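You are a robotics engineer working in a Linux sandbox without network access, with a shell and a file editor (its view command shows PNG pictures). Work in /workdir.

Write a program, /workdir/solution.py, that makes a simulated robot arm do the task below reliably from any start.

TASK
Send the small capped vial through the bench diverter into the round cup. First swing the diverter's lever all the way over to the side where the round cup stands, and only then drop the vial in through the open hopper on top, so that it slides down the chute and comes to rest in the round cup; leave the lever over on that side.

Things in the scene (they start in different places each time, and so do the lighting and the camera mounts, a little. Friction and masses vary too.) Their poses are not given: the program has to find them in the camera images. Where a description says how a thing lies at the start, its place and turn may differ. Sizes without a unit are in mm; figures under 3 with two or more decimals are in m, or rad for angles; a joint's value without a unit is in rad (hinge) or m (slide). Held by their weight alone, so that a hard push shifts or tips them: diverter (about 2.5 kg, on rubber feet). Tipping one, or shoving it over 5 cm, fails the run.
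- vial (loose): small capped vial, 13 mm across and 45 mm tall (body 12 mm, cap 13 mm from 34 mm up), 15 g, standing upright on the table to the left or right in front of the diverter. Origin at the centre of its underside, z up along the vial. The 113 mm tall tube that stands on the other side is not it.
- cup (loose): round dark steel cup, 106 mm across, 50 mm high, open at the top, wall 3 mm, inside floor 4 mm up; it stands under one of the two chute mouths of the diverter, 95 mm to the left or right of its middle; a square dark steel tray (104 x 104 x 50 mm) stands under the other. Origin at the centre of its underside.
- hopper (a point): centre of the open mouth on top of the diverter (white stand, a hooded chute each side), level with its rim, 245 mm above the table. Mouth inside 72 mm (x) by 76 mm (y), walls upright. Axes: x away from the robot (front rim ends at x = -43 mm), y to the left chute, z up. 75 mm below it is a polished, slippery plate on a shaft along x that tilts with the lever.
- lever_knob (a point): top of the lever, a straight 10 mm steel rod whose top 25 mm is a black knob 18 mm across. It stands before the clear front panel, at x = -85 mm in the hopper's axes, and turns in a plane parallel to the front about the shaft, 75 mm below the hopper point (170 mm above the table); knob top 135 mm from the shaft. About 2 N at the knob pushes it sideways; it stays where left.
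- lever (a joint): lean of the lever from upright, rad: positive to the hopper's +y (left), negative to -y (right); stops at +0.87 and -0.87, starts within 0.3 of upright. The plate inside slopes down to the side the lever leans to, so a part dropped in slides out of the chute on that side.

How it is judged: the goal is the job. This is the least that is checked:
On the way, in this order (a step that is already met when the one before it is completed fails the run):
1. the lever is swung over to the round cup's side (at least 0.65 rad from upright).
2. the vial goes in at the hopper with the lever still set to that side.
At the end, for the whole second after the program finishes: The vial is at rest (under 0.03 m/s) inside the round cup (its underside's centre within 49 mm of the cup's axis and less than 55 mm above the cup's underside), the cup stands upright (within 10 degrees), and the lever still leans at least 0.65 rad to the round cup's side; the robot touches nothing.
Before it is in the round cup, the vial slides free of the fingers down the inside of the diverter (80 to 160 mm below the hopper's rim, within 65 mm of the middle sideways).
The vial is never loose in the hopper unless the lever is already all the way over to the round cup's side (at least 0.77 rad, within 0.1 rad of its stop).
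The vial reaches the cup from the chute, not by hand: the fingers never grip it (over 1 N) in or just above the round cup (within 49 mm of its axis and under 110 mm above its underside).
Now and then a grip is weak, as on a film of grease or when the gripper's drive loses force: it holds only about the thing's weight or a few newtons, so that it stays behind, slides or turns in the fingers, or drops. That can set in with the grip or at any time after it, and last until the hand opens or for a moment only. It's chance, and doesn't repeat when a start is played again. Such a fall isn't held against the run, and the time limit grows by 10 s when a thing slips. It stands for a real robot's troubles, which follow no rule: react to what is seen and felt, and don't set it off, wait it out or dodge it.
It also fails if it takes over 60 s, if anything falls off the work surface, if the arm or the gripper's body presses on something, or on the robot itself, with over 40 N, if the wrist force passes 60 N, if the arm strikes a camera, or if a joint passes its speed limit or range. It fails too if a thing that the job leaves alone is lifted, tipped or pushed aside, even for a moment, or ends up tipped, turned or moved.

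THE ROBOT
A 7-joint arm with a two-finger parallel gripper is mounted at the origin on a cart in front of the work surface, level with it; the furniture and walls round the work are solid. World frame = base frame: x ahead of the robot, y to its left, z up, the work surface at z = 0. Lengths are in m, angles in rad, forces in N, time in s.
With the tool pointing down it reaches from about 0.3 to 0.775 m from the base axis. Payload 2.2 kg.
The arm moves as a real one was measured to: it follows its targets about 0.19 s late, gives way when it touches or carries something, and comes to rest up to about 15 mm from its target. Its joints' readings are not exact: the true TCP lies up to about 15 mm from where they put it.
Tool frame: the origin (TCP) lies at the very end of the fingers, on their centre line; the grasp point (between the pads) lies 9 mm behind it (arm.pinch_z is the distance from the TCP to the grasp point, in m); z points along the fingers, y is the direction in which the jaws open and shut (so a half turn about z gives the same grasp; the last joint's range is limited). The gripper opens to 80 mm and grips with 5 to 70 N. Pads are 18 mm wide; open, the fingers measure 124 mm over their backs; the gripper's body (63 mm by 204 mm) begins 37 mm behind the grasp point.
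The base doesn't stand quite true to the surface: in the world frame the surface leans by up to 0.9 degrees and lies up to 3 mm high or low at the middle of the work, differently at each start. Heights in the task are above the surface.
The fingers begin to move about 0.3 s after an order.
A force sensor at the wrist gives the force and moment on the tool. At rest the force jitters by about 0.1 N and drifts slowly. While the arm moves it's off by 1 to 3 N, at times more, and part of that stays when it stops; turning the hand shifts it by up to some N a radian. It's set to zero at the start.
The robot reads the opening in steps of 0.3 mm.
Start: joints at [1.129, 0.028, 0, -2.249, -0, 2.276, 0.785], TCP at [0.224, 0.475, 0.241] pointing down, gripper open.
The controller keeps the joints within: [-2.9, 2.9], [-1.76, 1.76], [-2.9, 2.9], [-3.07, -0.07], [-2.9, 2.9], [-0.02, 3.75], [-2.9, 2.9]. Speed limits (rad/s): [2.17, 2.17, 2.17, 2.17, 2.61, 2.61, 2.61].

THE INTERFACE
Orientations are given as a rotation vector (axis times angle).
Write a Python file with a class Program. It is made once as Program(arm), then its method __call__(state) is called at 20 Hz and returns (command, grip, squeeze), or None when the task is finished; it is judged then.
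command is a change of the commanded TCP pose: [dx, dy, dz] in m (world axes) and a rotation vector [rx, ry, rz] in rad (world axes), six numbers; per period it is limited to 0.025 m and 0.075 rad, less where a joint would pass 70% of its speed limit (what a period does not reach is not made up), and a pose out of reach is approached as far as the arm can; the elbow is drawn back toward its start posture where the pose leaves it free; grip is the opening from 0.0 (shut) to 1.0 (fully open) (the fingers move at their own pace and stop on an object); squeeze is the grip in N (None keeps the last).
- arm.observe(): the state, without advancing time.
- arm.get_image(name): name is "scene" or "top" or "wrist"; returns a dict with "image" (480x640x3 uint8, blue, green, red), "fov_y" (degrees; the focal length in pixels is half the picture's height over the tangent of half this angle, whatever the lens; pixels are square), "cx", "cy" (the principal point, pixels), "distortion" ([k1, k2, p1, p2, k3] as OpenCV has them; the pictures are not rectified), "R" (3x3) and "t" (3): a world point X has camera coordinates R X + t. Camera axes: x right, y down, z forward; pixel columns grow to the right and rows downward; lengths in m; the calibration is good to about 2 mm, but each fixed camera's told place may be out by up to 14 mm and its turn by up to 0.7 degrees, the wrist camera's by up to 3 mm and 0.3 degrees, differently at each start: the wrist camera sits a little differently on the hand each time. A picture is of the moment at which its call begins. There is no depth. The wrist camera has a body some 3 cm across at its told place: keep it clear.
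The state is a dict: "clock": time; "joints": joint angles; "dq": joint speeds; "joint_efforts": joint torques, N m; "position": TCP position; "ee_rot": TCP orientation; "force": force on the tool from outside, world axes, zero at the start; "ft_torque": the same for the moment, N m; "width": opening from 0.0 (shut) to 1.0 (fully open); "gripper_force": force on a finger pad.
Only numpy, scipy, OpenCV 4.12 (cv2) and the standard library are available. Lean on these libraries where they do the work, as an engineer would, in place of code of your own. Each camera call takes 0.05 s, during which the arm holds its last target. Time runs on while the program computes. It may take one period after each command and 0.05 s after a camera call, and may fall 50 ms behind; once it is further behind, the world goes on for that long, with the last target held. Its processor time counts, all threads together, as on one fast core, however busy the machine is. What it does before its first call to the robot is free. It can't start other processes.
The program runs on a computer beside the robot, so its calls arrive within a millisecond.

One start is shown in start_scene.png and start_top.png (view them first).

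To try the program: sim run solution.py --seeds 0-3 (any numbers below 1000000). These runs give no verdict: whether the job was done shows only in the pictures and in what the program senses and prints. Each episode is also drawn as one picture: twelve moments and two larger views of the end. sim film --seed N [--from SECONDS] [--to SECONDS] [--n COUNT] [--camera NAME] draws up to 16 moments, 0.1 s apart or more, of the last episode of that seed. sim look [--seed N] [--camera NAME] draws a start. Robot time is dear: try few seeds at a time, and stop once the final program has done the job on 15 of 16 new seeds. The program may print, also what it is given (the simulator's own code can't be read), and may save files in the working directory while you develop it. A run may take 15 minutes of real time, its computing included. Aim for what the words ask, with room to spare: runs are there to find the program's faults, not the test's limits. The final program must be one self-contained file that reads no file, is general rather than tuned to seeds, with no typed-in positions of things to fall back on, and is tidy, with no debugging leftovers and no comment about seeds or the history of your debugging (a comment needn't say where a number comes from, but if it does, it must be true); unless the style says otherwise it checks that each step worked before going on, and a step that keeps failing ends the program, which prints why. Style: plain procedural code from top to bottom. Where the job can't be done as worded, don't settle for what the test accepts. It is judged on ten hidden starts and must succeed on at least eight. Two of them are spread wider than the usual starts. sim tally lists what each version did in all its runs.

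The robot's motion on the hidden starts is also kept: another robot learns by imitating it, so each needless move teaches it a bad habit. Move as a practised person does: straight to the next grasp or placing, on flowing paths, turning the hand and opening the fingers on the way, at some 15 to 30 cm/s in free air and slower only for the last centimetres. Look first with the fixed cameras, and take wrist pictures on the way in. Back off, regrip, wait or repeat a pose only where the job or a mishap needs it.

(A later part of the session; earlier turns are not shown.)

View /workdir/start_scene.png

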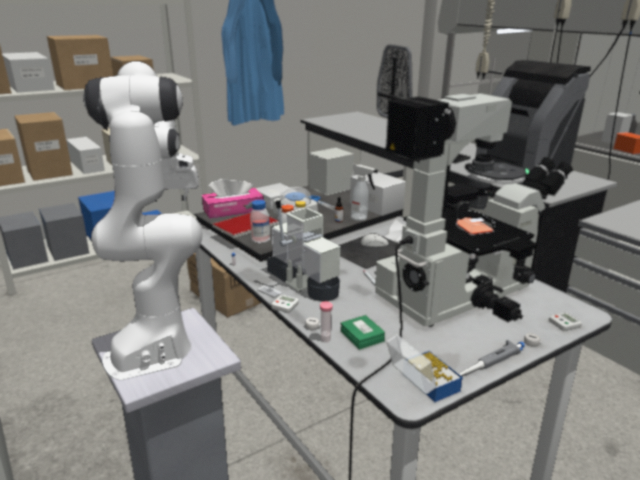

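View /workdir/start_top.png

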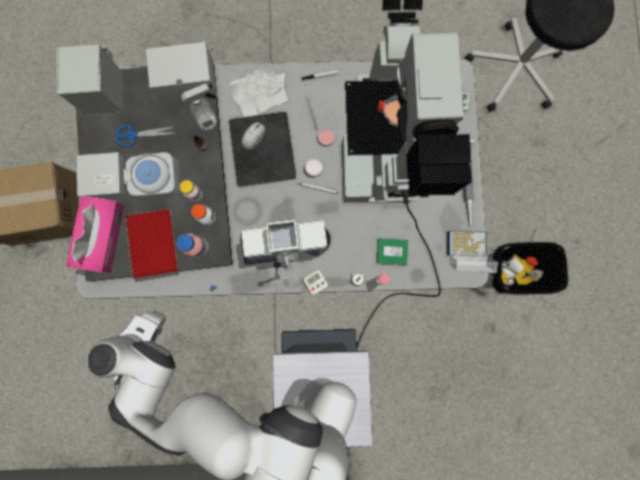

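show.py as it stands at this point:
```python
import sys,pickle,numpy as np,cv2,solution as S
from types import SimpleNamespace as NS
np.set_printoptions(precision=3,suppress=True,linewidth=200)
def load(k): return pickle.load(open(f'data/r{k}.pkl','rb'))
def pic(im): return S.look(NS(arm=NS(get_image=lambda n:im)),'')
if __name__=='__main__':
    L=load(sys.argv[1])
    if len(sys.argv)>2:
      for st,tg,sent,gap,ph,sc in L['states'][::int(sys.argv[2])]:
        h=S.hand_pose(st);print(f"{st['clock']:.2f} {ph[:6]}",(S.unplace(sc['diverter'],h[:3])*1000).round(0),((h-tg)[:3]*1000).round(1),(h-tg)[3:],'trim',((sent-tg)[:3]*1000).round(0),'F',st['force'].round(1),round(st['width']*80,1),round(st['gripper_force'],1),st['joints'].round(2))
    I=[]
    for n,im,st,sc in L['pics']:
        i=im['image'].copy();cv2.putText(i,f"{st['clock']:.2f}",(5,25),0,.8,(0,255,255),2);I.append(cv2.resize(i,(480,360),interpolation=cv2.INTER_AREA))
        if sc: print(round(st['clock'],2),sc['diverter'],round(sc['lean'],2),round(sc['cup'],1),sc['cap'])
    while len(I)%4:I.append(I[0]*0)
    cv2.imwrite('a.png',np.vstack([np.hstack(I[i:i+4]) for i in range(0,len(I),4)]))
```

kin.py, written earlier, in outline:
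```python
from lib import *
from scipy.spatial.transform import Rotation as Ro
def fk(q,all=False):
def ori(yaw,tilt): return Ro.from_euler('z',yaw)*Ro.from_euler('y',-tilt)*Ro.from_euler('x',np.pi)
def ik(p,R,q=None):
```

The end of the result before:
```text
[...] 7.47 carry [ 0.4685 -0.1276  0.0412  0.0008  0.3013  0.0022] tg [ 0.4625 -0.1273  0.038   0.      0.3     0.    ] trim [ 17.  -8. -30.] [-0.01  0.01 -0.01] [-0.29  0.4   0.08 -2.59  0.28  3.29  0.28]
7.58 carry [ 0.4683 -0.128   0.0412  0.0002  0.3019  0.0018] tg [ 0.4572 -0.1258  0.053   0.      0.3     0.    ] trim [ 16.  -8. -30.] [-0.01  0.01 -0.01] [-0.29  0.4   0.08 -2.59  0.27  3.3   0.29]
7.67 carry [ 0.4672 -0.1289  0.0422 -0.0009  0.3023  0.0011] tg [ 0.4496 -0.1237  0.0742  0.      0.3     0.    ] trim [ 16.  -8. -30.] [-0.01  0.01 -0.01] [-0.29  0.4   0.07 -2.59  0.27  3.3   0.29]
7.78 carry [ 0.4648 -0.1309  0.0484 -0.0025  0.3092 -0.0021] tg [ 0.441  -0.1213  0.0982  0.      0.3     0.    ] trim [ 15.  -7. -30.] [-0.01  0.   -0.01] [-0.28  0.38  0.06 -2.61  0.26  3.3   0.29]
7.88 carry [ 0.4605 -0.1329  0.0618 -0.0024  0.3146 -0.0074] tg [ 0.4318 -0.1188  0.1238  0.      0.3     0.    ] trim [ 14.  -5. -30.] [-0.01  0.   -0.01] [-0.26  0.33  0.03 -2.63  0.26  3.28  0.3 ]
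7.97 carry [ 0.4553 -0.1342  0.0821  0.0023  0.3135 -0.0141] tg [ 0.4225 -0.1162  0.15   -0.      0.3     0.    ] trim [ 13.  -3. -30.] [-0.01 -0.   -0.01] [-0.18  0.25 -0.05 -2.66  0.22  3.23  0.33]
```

```bash
cd /workdir && cat > t13.py <<'E'
from show import *
from kin import fk,Q0
def jac(q):
    T,Ts=fk(q,True);return np.array([np.r_[np.cross(t[:3,2],T[:3,3]-t[:3,3]),t[:3,2]] for t in Ts]).T
X=[];Y=[];D=[]
for k in range(12):
    L=load(k);t=np.array([s[0]['clock'] for s in L['states']]);Q=np.array([s[0]['joints'] for s in L['states']])
    for i in range(6,len(t)-6,3):
        q=Q[i];J=jac(q);U,s,V=np.linalg.svd(J);n=V[-1];dq=(Q[i+3]-Q[i-3])/(t[i+3]-t[i-3])
        if s[-1]>.08: X.append(n*(Q0-q));Y.append(n@dq);D.append(n*dq)
X=np.array(X);Y=np.array(Y);print(len(Y),Y.std())
for name,A in dict(all=X,sum=X.sum(1,keepdims=True),q3=X[:,[2]],q35=X[:,[2,4]],q135=X[:,[0,2,4]],no1=X[:,1:].sum(1,keepdims=True),f=X[:,[0,2,4,6]]).items():
    c=np.linalg.lstsq(A,Y,rcond=None)[0];print(name,c,(Y-A@c).std())
E
OMP_NUM_THREADS=1 python3 t13.py
```

```text
917 0.09102001398294898
all [-0.0058  1.1816  0.5437  9.428   0.9666  0.7047 -0.01  ] 0.046074823888825646
sum [-0.0324] 0.08999156229476692
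q3 [0.6466] 0.06798704844151683
q35 [0.5272 0.5058] 0.055149492393949985
q135 [-0.0187  0.4858  0.4662] 0.05465883603145386
no1 [0.1162] 0.07818106063466153
f [-0.019   0.4899  0.4494  0.008 ] 0.05456635295893071
```

```bash
cd /workdir && cat >> t13.py <<'E'
D=np.array(D)
for name,A in dict(w=np.c_[X,D[:,1:]],w2=np.c_[X[:,1:6].sum(1),D[:,1:]],s=np.c_[X[:,1:6].sum(1)]).items():
    c=np.linalg.lstsq(A,Y,rcond=None)[0];print(name,c,(Y-A@c).std())
# by log
for k in range(12):
    L=load(k);t=np.array([s[0]['clock'] for s in L['states']]);Q=np.array([s[0]['joints'] for s in L['states']]);X=[];Y=[]
    for i in range(6,len(t)-6,3):
        q=Q[i];J=jac(q);U,s,V=np.linalg.svd(J);n=V[-1]*np.sign(V[-1][2]);dq=(Q[i+3]-Q[i-3])/(t[i+3]-t[i-3])
        if k==10 and t[i]<12: print(round(t[i],2),q.round(2),n.round(2),round(s[-1],3),round(n@dq,3),(n*(Q0-q)).round(2))
E
OMP_NUM_THREADS=1 python3 t13.py | tail -75
```

```text
f [-0.019   0.4899  0.4494  0.008 ] 0.05456635295893071
w [-0.0045  1.4021  0.5037  8.3721  0.75    0.5518 -0.0043 -2.1455  0.0666  8.5079  0.6046  2.8178  0.2421] 0.034882828246631394
w2 [ 0.4483 -1.8351  0.0807  7.7512  0.4869  2.9982  0.2458] 0.04193657477661592
s [0.5161] 0.051596964551079184
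0.5 [ 1.12  0.02 -0.01 -2.25  0.    2.28  0.79] [-0.71 -0.    0.71 -0.   -0.02  0.    0.01] 0.213 -0.007 [-0.   -0.    0.01 -0.    0.   -0.   -0.  ]
0.65 [ 1.11 -0.01 -0.03 -2.27 -0.    2.28  0.81] [-0.71  0.    0.71 -0.    0.01  0.   -0.01] 0.214 0.014 [-0.02  0.    0.02 -0.    0.   -0.    0.  ]
0.8 [ 1.08 -0.07 -0.05 -2.31 -0.    2.28  0.84] [-0.71  0.    0.7  -0.    0.07  0.   -0.05] 0.217 0.036 [-0.04  0.    0.04 -0.    0.   -0.    0.  ]
0.95 [ 1.04 -0.16 -0.08 -2.37 -0.01  2.27  0.88] [-0.7   0.01  0.69 -0.    0.15  0.   -0.11] 0.22 0.057 [-0.06  0.    0.05 -0.    0.    0.    0.01]
1.1 [ 0.99 -0.26 -0.1  -2.42 -0.02  2.25  0.92] [-0.69  0.02  0.67 -0.    0.22  0.   -0.17] 0.222 0.063 [-0.1   0.    0.07 -0.    0.01  0.    0.02]
1.25 [ 0.93 -0.34 -0.12 -2.47 -0.04  2.23  0.97] [-0.67  0.03  0.64 -0.    0.28  0.01 -0.22] 0.222 0.069 [-0.13  0.01  0.08 -0.    0.01  0.    0.04]
1.4 [ 0.87 -0.41 -0.13 -2.5  -0.06  2.22  1.01] [-0.66  0.03  0.62 -0.    0.33  0.02 -0.25] 0.223 0.083 [-0.17  0.02  0.08 -0.    0.02  0.    0.06]
1.55 [ 0.81 -0.47 -0.15 -2.52 -0.08  2.21  1.05] [-0.65  0.04  0.61 -0.01  0.36  0.02 -0.28] 0.222 0.101 [-0.21  0.02  0.09 -0.    0.03  0.    0.07]
1.7 [ 0.74 -0.5  -0.16 -2.53 -0.1   2.21  1.08] [-0.64  0.05  0.59 -0.01  0.38  0.03 -0.3 ] 0.222 0.117 [-0.25  0.03  0.1  -0.    0.04  0.    0.09]
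1.85 [ 0.68 -0.52 -0.18 -2.53 -0.11  2.21  1.11] [-0.64  0.05  0.58 -0.01  0.39  0.03 -0.31] 0.221 0.13 [-0.29  0.03  0.1  -0.    0.04  0.    0.1 ]
2.05 [ 0.6  -0.53 -0.19 -2.54 -0.13  2.22  1.14] [-0.64  0.06  0.58 -0.01  0.4   0.04 -0.31] 0.22 0.123 [-0.34  0.03  0.11 -0.    0.05  0.    0.11]
2.25 [ 0.52 -0.53 -0.21 -2.55 -0.15  2.25  1.17] [-0.63  0.06  0.58 -0.01  0.41  0.05 -0.31] 0.219 0.117 [-0.38  0.04  0.12 -0.    0.06  0.    0.12]
2.4 [ 0.47 -0.53 -0.22 -2.57 -0.16  2.3   1.18] [-0.62  0.07  0.58 -0.01  0.42  0.05 -0.32] 0.217 0.131 [-0.41  0.04  0.13 -0.    0.07 -0.    0.13]
2.6 [ 0.42 -0.5  -0.23 -2.59 -0.16  2.36  1.19] [-0.61  0.06  0.58 -0.01  0.43  0.05 -0.32] 0.215 0.116 [-0.43  0.03  0.13 -0.    0.07 -0.    0.13]
2.8 [ 0.4  -0.45 -0.23 -2.61 -0.16  2.44  1.19] [-0.6   0.06  0.6  -0.01  0.42  0.04 -0.31] 0.212 0.092 [-0.44  0.03  0.14 -0.    0.07 -0.01  0.12]
2.95 [ 0.38 -0.41 -0.23 -2.62 -0.16  2.48  1.19] [-0.61  0.05  0.61 -0.01  0.41  0.04 -0.3 ] 0.21 0.103 [-0.45  0.02  0.14 -0.    0.06 -0.01  0.12]
3.1 [ 0.36 -0.39 -0.24 -2.63 -0.16  2.49  1.17] [-0.61  0.05  0.62 -0.01  0.4   0.04 -0.29] 0.209 0.134 [-0.47  0.02  0.15 -0.    0.06 -0.01  0.11]
3.25 [ 0.33 -0.39 -0.24 -2.63 -0.16  2.5   1.14] [-0.6   0.05  0.62 -0.01  0.4   0.04 -0.29] 0.207 0.149 [-0.48  0.02  0.15 -0.    0.07 -0.01  0.1 ]
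3.4 [ 0.3  -0.39 -0.25 -2.65 -0.17  2.52  1.11] [-0.6   0.05  0.62 -0.01  0.41  0.04 -0.3 ] 0.204 0.152 [-0.5   0.02  0.15 -0.01  0.07 -0.01  0.1 ]
3.55 [ 0.27 -0.39 -0.26 -2.67 -0.17  2.55  1.07] [-0.59  0.06  0.62 -0.01  0.42  0.04 -0.3 ] 0.201 0.155 [-0.5   0.02  0.16 -0.01  0.07 -0.01  0.09]
3.7 [ 0.25 -0.39 -0.26 -2.69 -0.17  2.57  1.04] [-0.58  0.05  0.62 -0.01  0.43  0.04 -0.31] 0.198 0.141 [-0.51  0.02  0.16 -0.01  0.07 -0.01  0.08]
3.85 [ 0.23 -0.38 -0.26 -2.7  -0.17  2.59  1.02] [-0.58  0.05  0.62 -0.01  0.43  0.04 -0.31] 0.196 0.115 [-0.52  0.02  0.16 -0.01  0.08 -0.01  0.07]
4.0 [ 0.21 -0.37 -0.26 -2.71 -0.17  2.61  1.01] [-0.58  0.05  0.62 -0.01  0.43  0.04 -0.31] 0.194 0.096 [-0.53  0.02  0.16 -0.01  0.07 -0.01  0.07]
4.21 [ 0.19 -0.36 -0.25 -2.71 -0.17  2.62  0.99] [-0.58  0.05  0.62 -0.01  0.43  0.04 -0.31] 0.194 0.085 [-0.54  0.02  0.16 -0.01  0.07 -0.01  0.06]
4.36 [ 0.19 -0.37 -0.24 -2.71 -0.17  2.62  0.99] [-0.58  0.05  0.62 -0.01  0.43  0.04 -0.31] 0.196 0.095 [-0.54  0.02  0.15 -0.01  0.07 -0.01  0.06]
4.51 [ 0.18 -0.37 -0.22 -2.71 -0.17  2.61  0.99] [-0.58  0.04  0.62 -0.01  0.43  0.04 -0.31] 0.198 0.127 [-0.55  0.02  0.14 -0.01  0.07 -0.01  0.06]
4.66 [ 0.16 -0.41 -0.2  -2.73 -0.17  2.59  0.99] [-0.57  0.04  0.61 -0.01  0.45  0.04 -0.32] 0.198 0.123 [-0.55  0.02  0.12 -0.01  0.07 -0.01  0.07]
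4.81 [ 0.14 -0.47 -0.19 -2.77 -0.17  2.58  0.99] [-0.54  0.04  0.59 -0.01  0.49  0.04 -0.35] 0.192 0.133 [-0.53  0.02  0.11 -0.01  0.08 -0.01  0.07]
4.96 [ 0.09 -0.52 -0.19 -2.84 -0.18  2.59  0.97] [-0.5   0.04  0.57 -0.02  0.52  0.05 -0.37] 0.18 0.123 [-0.52  0.02  0.11 -0.01  0.09 -0.01  0.07]
5.11 [ 0.02 -0.54 -0.23 -2.9  -0.23  2.66  0.93] [-0.45  0.05  0.56 -0.02  0.57  0.06 -0.39] 0.165 0.056 [-0.5   0.03  0.13 -0.01  0.13 -0.02  0.06]
5.26 [-0.06 -0.52 -0.26 -2.96 -0.29  2.78  0.88] [-0.39  0.04  0.53 -0.03  0.62  0.06 -0.42] 0.152 0.032 [-0.47  0.02  0.14 -0.02  0.18 -0.03  0.04]
5.41 [-0.13 -0.46 -0.28 -2.99 -0.34  2.88  0.85] [-0.35  0.03  0.51 -0.04  0.64  0.06 -0.44] 0.144 0.018 [-0.44  0.02  0.14 -0.03  0.22 -0.04  0.03]
5.61 [-0.15 -0.38 -0.28 -2.98 -0.36  2.95  0.85] [-0.35  0.02  0.51 -0.04  0.64  0.06 -0.44] 0.143 -0.004 [-0.44  0.01  0.15 -0.03  0.23 -0.04  0.03]
5.81 [-0.16 -0.34 -0.28 -2.97 -0.37  2.99  0.85] [-0.35  0.02  0.51 -0.04  0.64  0.05 -0.45] 0.141 -0.012 [-0.45  0.01  0.15 -0.03  0.24 -0.04  0.03]
5.96 [-0.17 -0.32 -0.28 -2.97 -0.38  3.01  0.85] [-0.35  0.02  0.51 -0.04  0.64  0.05 -0.45] 0.136 -0.003 [-0.45  0.01  0.14 -0.03  0.24 -0.04  0.03]
6.16 [-0.17 -0.29 -0.28 -2.96 -0.39  3.03  0.85] [-0.35  0.01  0.51 -0.04  0.64  0.05 -0.45] 0.128 0.004 [-0.45  0.    0.14 -0.03  0.25 -0.04  0.03]
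6.36 [-0.18 -0.28 -0.28 -2.96 -0.39  3.04  0.85] [-0.34  0.01  0.51 -0.04  0.64  0.05 -0.45] 0.12 0.015 [-0.45  0.    0.14 -0.03  0.25 -0.04  0.03]
6.56 [-0.18 -0.26 -0.28 -2.96 -0.39  3.06  0.85] [-0.34  0.01  0.5  -0.04  0.64  0.04 -0.46] 0.112 0.023 [-0.45  0.    0.14 -0.03  0.25 -0.04  0.03]
6.71 [-0.19 -0.24 -0.27 -2.95 -0.39  3.07  0.85] [-0.34  0.01  0.5  -0.04  0.65  0.04 -0.46] 0.105 0.019 [-0.44  0.    0.14 -0.03  0.25 -0.03  0.03]
6.91 [-0.19 -0.22 -0.26 -2.95 -0.39  3.09  0.85] [-0.33  0.    0.5  -0.04  0.65  0.04 -0.46] 0.095 0.009 [-0.44  0.    0.13 -0.03  0.25 -0.03  0.03]
7.11 [-0.2  -0.19 -0.25 -2.94 -0.4   3.11  0.86] [-0.33 -0.    0.5  -0.05  0.65  0.04 -0.47] 0.084 0.002 [-0.44 -0.    0.13 -0.03  0.26 -0.03  0.04]
7.31 [-0.21 -0.17 -0.24 -2.94 -0.4   3.13  0.87] [-0.33 -0.    0.49 -0.05  0.65  0.03 -0.47] 0.071 -0.0 [-0.44 -0.    0.12 -0.03  0.26 -0.03  0.04]
7.46 [-0.23 -0.15 -0.23 -2.93 -0.41  3.15  0.88] [-0.33 -0.01  0.49 -0.05  0.65  0.03 -0.48] 0.06 0.002 [-0.44 -0.    0.11 -0.03  0.27 -0.03  0.05]
7.66 [-0.25 -0.11 -0.21 -2.92 -0.43  3.17  0.9 ] [-0.33 -0.01  0.49 -0.05  0.65  0.03 -0.48] 0.046 0.003 [-0.45 -0.    0.1  -0.03  0.28 -0.03  0.06]
7.86 [-0.33 -0.08 -0.13 -2.91 -0.49  3.2   0.95] [-0.34 -0.02  0.49 -0.06  0.63  0.03 -0.48] 0.027 -0.394 [-0.5  -0.    0.07 -0.04  0.31 -0.03  0.08]
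8.06 [-0.48 -0.04 -0.03 -2.87 -0.73  3.21  1.16] [-0.59 -0.02  0.66 -0.05  0.36  0.03 -0.28] 0.016 -0.296 [-0.95 -0.    0.02 -0.03  0.26 -0.02  0.11]
8.21 [-0.51 -0.01 -0.04 -2.83 -0.93  3.21  1.33] [-0.7  -0.    0.71 -0.01  0.08  0.01 -0.06] 0.015 -0.454 [-1.14 -0.    0.02 -0.01  0.07 -0.01  0.03]
8.41 [-0.45  0.04 -0.13 -2.75 -1.25  3.23  1.63] [-0.7   0.    0.69  0.03 -0.13 -0.03  0.1 ] 0.017 -0.004 [-1.11 -0.    0.09  0.01 -0.16  0.03 -0.09]
8.61 [-0.42  0.1  -0.15 -2.67 -1.54  3.24  1.93] [-0.71 -0.01  0.7   0.01 -0.05 -0.06  0.02] 0.018 0.087 [-1.09  0.    0.11  0.   -0.08  0.06 -0.03]
8.76 [-0.44  0.14 -0.13 -2.61 -1.74  3.24  2.13] [-0.69 -0.02  0.69 -0.04  0.11 -0.09 -0.16] 0.019 0.321 [-1.08  0.    0.09 -0.01  0.19  0.09  0.22]
8.96 [-0.58  0.22  0.04 -2.52 -2.    3.22  2.39] [-0.6  -0.02  0.56 -0.1   0.34 -0.12 -0.44] 0.031 0.177 [-1.02  0.   -0.02 -0.03  0.68  0.11  0.7 ]
9.11 [-0.71  0.3   0.17 -2.47 -2.08  3.17  2.46] [-0.59  0.    0.54 -0.11  0.34 -0.14 -0.47] 0.048 0.661 [-1.08 -0.   -0.09 -0.02  0.72  0.13  0.78]
9.26 [-0.83  0.37  0.27 -2.44 -2.12  3.13  2.46] [-0.58  0.03  0.52 -0.11  0.34 -0.17 -0.49] 0.063 0.649 [-1.13 -0.01 -0.14 -0.02  0.72  0.15  0.82]
9.41 [-0.9   0.43  0.34 -2.42 -2.12  3.1   2.45] [-0.57  0.06  0.51 -0.11  0.33 -0.19 -0.5 ] 0.072 0.522 [-1.16 -0.02 -0.17 -0.02  0.7   0.16  0.83]
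9.56 [-0.96  0.45  0.38 -2.41 -2.12  3.08  2.43] [-0.57  0.07  0.51 -0.11  0.32 -0.21 -0.49] 0.077 0.415 [-1.2  -0.03 -0.2  -0.02  0.68  0.17  0.81]
9.71 [-0.99  0.46  0.42 -2.41 -2.12  3.07  2.41] [-0.58  0.09  0.52 -0.11  0.3  -0.22 -0.48] 0.081 0.34 [-1.23 -0.04 -0.22 -0.02  0.64  0.17  0.78]
9.86 [-1.02  0.46  0.45 -2.41 -2.12  3.05  2.39] [-0.59  0.1   0.53 -0.1   0.28 -0.22 -0.47] 0.084 0.302 [-1.27 -0.04 -0.24 -0.02  0.6   0.17  0.75]
10.01 [-1.05  0.46  0.47 -2.42 -2.1   3.04  2.37] [-0.6   0.11  0.54 -0.1   0.26 -0.23 -0.45] 0.085 0.269 [-1.3  -0.05 -0.26 -0.02  0.56  0.18  0.71]
10.16 [-1.07  0.46  0.49 -2.43 -2.09  3.03  2.35] [-0.6   0.12  0.55 -0.1   0.25 -0.24 -0.43] 0.086 0.227 [-1.33 -0.05 -0.27 -0.02  0.52  0.18  0.68]
10.31 [-1.08  0.46  0.5  -2.44 -2.08  3.02  2.33] [-0.61  0.12  0.56 -0.1   0.23 -0.24 -0.42] 0.087 0.194 [-1.35 -0.05 -0.28 -0.02  0.49  0.18  0.65]
10.46 [-1.1   0.46  0.52 -2.44 -2.06  3.02  2.31] [-0.61  0.13  0.56 -0.09  0.23 -0.25 -0.41] 0.087 0.183 [-1.37 -0.06 -0.29 -0.02  0.46  0.18  0.63]
10.61 [-1.11  0.46  0.53 -2.45 -2.04  3.02  2.29] [-0.62  0.13  0.57 -0.09  0.22 -0.25 -0.4 ] 0.086 0.176 [-1.38 -0.06 -0.3  -0.02  0.44  0.19  0.61]
10.76 [-1.12  0.45  0.54 -2.46 -2.02  3.02  2.27] [-0.62  0.14  0.58 -0.09  0.2  -0.25 -0.38] 0.084 0.145 [-1.41 -0.06 -0.31 -0.02  0.41  0.19  0.57]
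10.91 [-1.13  0.43  0.55 -2.48 -2.    3.02  2.26] [-0.63  0.14  0.59 -0.08  0.18 -0.25 -0.36] 0.083 0.101 [-1.43 -0.05 -0.32 -0.02  0.37  0.18  0.52]
11.06 [-1.14  0.4   0.55 -2.5  -1.98  3.02  2.25] [-0.64  0.13  0.61 -0.08  0.17 -0.24 -0.33] 0.08 0.057 [-1.46 -0.05 -0.34 -0.02  0.33  0.18  0.48]
11.21 [-1.14  0.37  0.56 -2.52 -1.97  3.03  2.24] [-0.65  0.12  0.62 -0.07  0.16 -0.22 -0.31] 0.076 0.034 [-1.48 -0.04 -0.34 -0.02  0.32  0.17  0.45]
11.36 [-1.15  0.34  0.56 -2.53 -1.95  3.05  2.23] [-0.66  0.12  0.62 -0.07  0.16 -0.21 -0.3 ] 0.072 0.033 [-1.49 -0.04 -0.35 -0.02  0.31  0.16  0.43]
11.51 [-1.15  0.33  0.56 -2.54 -1.94  3.06  2.21] [-0.66  0.11  0.63 -0.07  0.16 -0.2  -0.29] 0.068 0.037 [-1.51 -0.03 -0.35 -0.02  0.3   0.16  0.41]
11.66 [-1.15  0.31  0.56 -2.55 -1.92  3.07  2.19] [-0.66  0.11  0.64 -0.07  0.15 -0.2  -0.27] 0.064 0.037 [-1.52 -0.03 -0.36 -0.02  0.29  0.16  0.38]
11.81 [-1.15  0.29  0.56 -2.56 -1.89  3.09  2.18] [-0.67  0.1   0.65 -0.06  0.14 -0.19 -0.25] 0.06 0.036 [-1.53 -0.03 -0.36 -0.02  0.26  0.15  0.35]
11.96 [-1.15  0.27  0.56 -2.57 -1.87  3.1   2.15] [-0.68  0.1   0.65 -0.06  0.13 -0.18 -0.23] 0.056 0.025 [-1.54 -0.02 -0.36 -0.02  0.23  0.15  0.32]
```

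```bash
cd /workdir && cat > t14.py <<'E'
from show import *
import glob,os
if not os.path.exists('data/scenes.pkl'):
    d=pickle.load(open('data/start0.pkl','rb'));Sc={}
    for f in sorted(glob.glob('tops/*.png')):
        c=dict(d['top']);c['image']=cv2.imread(f);Sc[int(f[5:-4])]=S.survey(NS(arm=NS(get_image=lambda n:c)))
    pickle.dump(Sc,open('data/scenes.pkl','wb'))
Sc=pickle.load(open('data/scenes.pkl','rb'))
if __name__=='__main__':
  st0=S.strain;rows=[]
  for k,sc in Sc.items():
    sc.lean=.87*S.cup_side(sc);cur=np.array([0,0,0,sc.diverter[5],S.easy_tilt(sc),0]);l=S.unplace(sc.diverter,sc.cap)
    S.strain=st0;g,room=S.choose_grasp(sc,cur);q6=S.arm_posture(S.grasp_pose(sc,*g)[None])[1][0]
    S.strain=lambda h:st0(h)+S.excess(S.arm_posture(h)[1]-2.95,.003);g2,room2=S.choose_grasp(sc,cur);q62=S.arm_posture(S.grasp_pose(sc,*g2)[None])[1][0]
    rows.append((l[1]>0,room2,k,l[:2],sc.cap[:2],S.cup_side(sc),g,round(room,3),round(q6,2),g2,round(room2,3),round(q62,2)))
  for r in sorted(rows,key=lambda r:r[:2]):
    if r[1]<.03: print(*r[2:])
  print(sum(r[0] for r in rows))
E
OMP_NUM_THREADS=1 python3 t14.py
```

```text
212 [-0.06  -0.166] [ 0.51  -0.153] -1 [-1.942  0.42 ] 0.003 3.43 [-1.792  0.12 ] -0.003 2.94
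188 [-0.128 -0.082] [ 0.45  -0.083] -1 [-0.15  0.42] 0.015 3.58 [3.292 0.   ] -0.002 2.89
110 [-0.094 -0.212] [ 0.442 -0.112] -1 [-0.   0.3] 0.031 3.38 [0.6 0. ] -0.001 2.89
210 [-0.096 -0.132] [ 0.456 -0.122] -1 [3.142 0.42 ] 0.018 3.55 [-2.092  0.   ] 0.003 2.86
154 [-0.108 -0.248] [ 0.429 -0.137] -1 [-0.3   0.18] 0.031 3.19 [-0.15  0.  ] 0.008 2.9
150 [-0.076 -0.256] [ 0.458 -0.146] -1 [-0.15  0.36] 0.025 3.43 [-0.15  0.06] 0.009 2.94
120 [-0.144 -0.132] [ 0.435 -0.132] -1 [-0.3   0.36] 0.034 3.48 [-0.  0.] 0.01 2.89
159 [-0.134 -0.184] [ 0.396 -0.173] -1 [-0.    0.12] 0.03 3.12 [0.15 0.  ] 0.011 2.93
149 [-0.108 -0.152] [ 0.461 -0.081] 1 [-0.15  0.18] 0.021 3.15 [-0.15  0.  ] 0.015 2.87
156 [-0.118 -0.16 ] [ 0.408 -0.155] -1 [-0.3   0.36] 0.027 3.52 [-1.942  0.   ] 0.016 2.92
151 [-0.11  -0.148] [ 0.478 -0.138] 1 [-0.3   0.42] 0.02 3.5 [-0.15  0.06] 0.018 2.91
134 [-0.148 -0.244] [ 0.45  -0.156] -1 [-0.    0.12] 0.03 3.04 [-0.    0.06] 0.021 2.95
194 [-0.122 -0.176] [ 0.411 -0.192] 1 [-0.    0.06] 0.026 2.99 [-0.  0.] 0.021 2.89
182 [-0.11  -0.268] [ 0.405 -0.128] -1 [-0.  0.] 0.022 2.94 [-0.  0.] 0.022 2.94
127 [-0.156 -0.142] [ 0.431 -0.173] -1 [-0.    0.06] 0.026 2.97 [0.15 0.  ] 0.023 2.87
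109 [-0.07  -0.226] [ 0.461 -0.139] 1 [0.3 0. ] 0.027 2.84 [0.3 0. ] 0.027 2.84
176 [-0.13   0.098] [0.432 0.192] 1 [0.45 0.42] 0.022 3.55 [2.842 0.06 ] 0.003 2.96
192 [-0.116  0.114] [0.433 0.211] 1 [0.3  0.48] 0.009 3.63 [2.692 0.   ] 0.004 2.84
115 [-0.126  0.114] [0.415 0.225] 1 [0.3  0.42] 0.022 3.55 [2.542 0.06 ] 0.005 2.96
124 [-0.086  0.138] [0.496 0.232] 1 [3.142 0.42 ] 0.016 3.4 [2.542 0.12 ] 0.005 2.92
213 [-0.12  0.12] [0.48  0.195] 1 [0.3  0.48] 0.017 3.55 [2.542 0.12 ] 0.006 2.97
100 [-0.084  0.154] [0.533 0.278] 1 [2.242 0.12 ] 0.008 2.81 [2.242 0.12 ] 0.008 2.81
179 [-0.09   0.106] [0.496 0.229] -1 [2.842 0.3  ] 0.019 3.21 [2.692 0.12 ] 0.01 2.92
125 [-0.14  0.1 ] [0.458 0.133] 1 [0.15 0.42] 0.025 3.54 [2.542 0.06 ] 0.013 2.95
123 [-0.112  0.146] [0.441 0.274] -1 [0.15 0.12] 0.013 2.97 [0.15 0.06] 0.013 2.87
181 [-0.144  0.126] [0.45  0.253] 1 [0.45 0.42] 0.025 3.46 [-0.3   0.06] 0.014 2.88
218 [-0.096  0.168] [0.461 0.245] -1 [0.15 0.18] 0.018 3.06 [-0.  0.] 0.015 2.78
136 [-0.114  0.188] [0.43  0.271] 1 [-0.15  0.12] 0.023 2.99 [-0.3   0.06] 0.015 2.89
155 [-0.124  0.172] [0.437 0.282] 1 [0.3  0.36] 0.026 3.35 [-0.    0.06] 0.016 2.87
116 [-0.126  0.132] [0.462 0.233] -1 [0.45 0.48] 0.027 3.56 [-0.75  0.06] 0.017 2.88
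153 [-0.182  0.08 ] [0.423 0.209] 1 [0.3  0.18] 0.03 3.15 [-0.75  0.  ] 0.017 2.86
172 [-0.158  0.384] [0.431 0.458] -1 [0.6 0.3] 0.02 3.04 [0.6  0.24] 0.017 2.95
103 [-0.112  0.17 ] [0.388 0.254] 1 [0.3  0.36] 0.025 3.47 [1.792 0.   ] 0.017 2.88
174 [-0.078  0.19 ] [0.423 0.236] -1 [-0.3  0. ] 0.018 2.84 [-0.3  0. ] 0.018 2.84
133 [-0.054  0.21 ] [0.493 0.223] -1 [-0.45  0.  ] 0.019 2.74 [-0.45  0.  ] 0.019 2.74
219 [-0.112  0.162] [0.412 0.231] 1 [0.45 0.42] 0.024 3.55 [2.542 0.   ] 0.019 2.86
207 [-0.134  0.244] [0.396 0.347] 1 [-0.3   0.06] 0.023 2.86 [-0.3   0.06] 0.023 2.86
157 [-0.198  0.068] [0.396 0.23 ] 1 [0.3  0.06] 0.039 2.98 [-0.75  0.  ] 0.024 2.88
175 [-0.198  0.322] [0.368 0.402] -1 [0.75 0.12] 0.025 2.92 [0.75 0.12] 0.025 2.92
205 [-0.106  0.18 ] [0.48  0.199] 1 [0.15 0.42] 0.022 3.45 [1.642 0.06 ] 0.026 2.87
141 [-0.196  0.022] [0.411 0.171] 1 [0.15 0.18] 0.03 3.2 [0.6 0. ] 0.027 2.91
113 [-0.132  0.148] [0.42  0.223] -1 [0.3 0. ] 0.027 2.86 [0.3 0. ] 0.027 2.86
111 [-0.16  0.15] [0.395 0.191] 1 [0.15 0.  ] 0.027 2.92 [0.15 0.  ] 0.027 2.92
168 [-0.092  0.358] [0.416 0.406] 1 [-0.6  0. ] 0.027 2.67 [-0.6  0. ] 0.027 2.67
129 [-0.118  0.11 ] [0.43  0.221] -1 [0.3  0.42] 0.015 3.53 [2.842 0.   ] 0.028 2.84
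195 [-0.132  0.156] [0.473 0.24 ] -1 [0.3  0.12] 0.028 2.95 [0.3  0.12] 0.028 2.95
185 [-0.148  0.32 ] [0.421 0.325] 1 [-0.    0.06] 0.028 2.85 [-0.    0.06] 0.028 2.85
161 [-0.136  0.188] [0.404 0.282] 1 [-0.15  0.06] 0.029 2.92 [-0.15  0.06] 0.029 2.92
178 [-0.092  0.282] [0.41  0.383] 1 [-0.3   0.06] 0.029 2.8 [-0.3   0.06] 0.029 2.8
208 [-0.122  0.206] [0.451 0.26 ] 1 [-0.3   0.06] 0.029 2.87 [-0.3   0.06] 0.029 2.87
214 [-0.11   0.324] [0.372 0.34 ] 1 [-0.15  0.  ] 0.029 2.81 [-0.15  0.  ] 0.029 2.81
206 [-0.104  0.19 ] [0.477 0.212] -1 [-0.15  0.06] 0.03 2.87 [-0.15  0.06] 0.03 2.87
61
```

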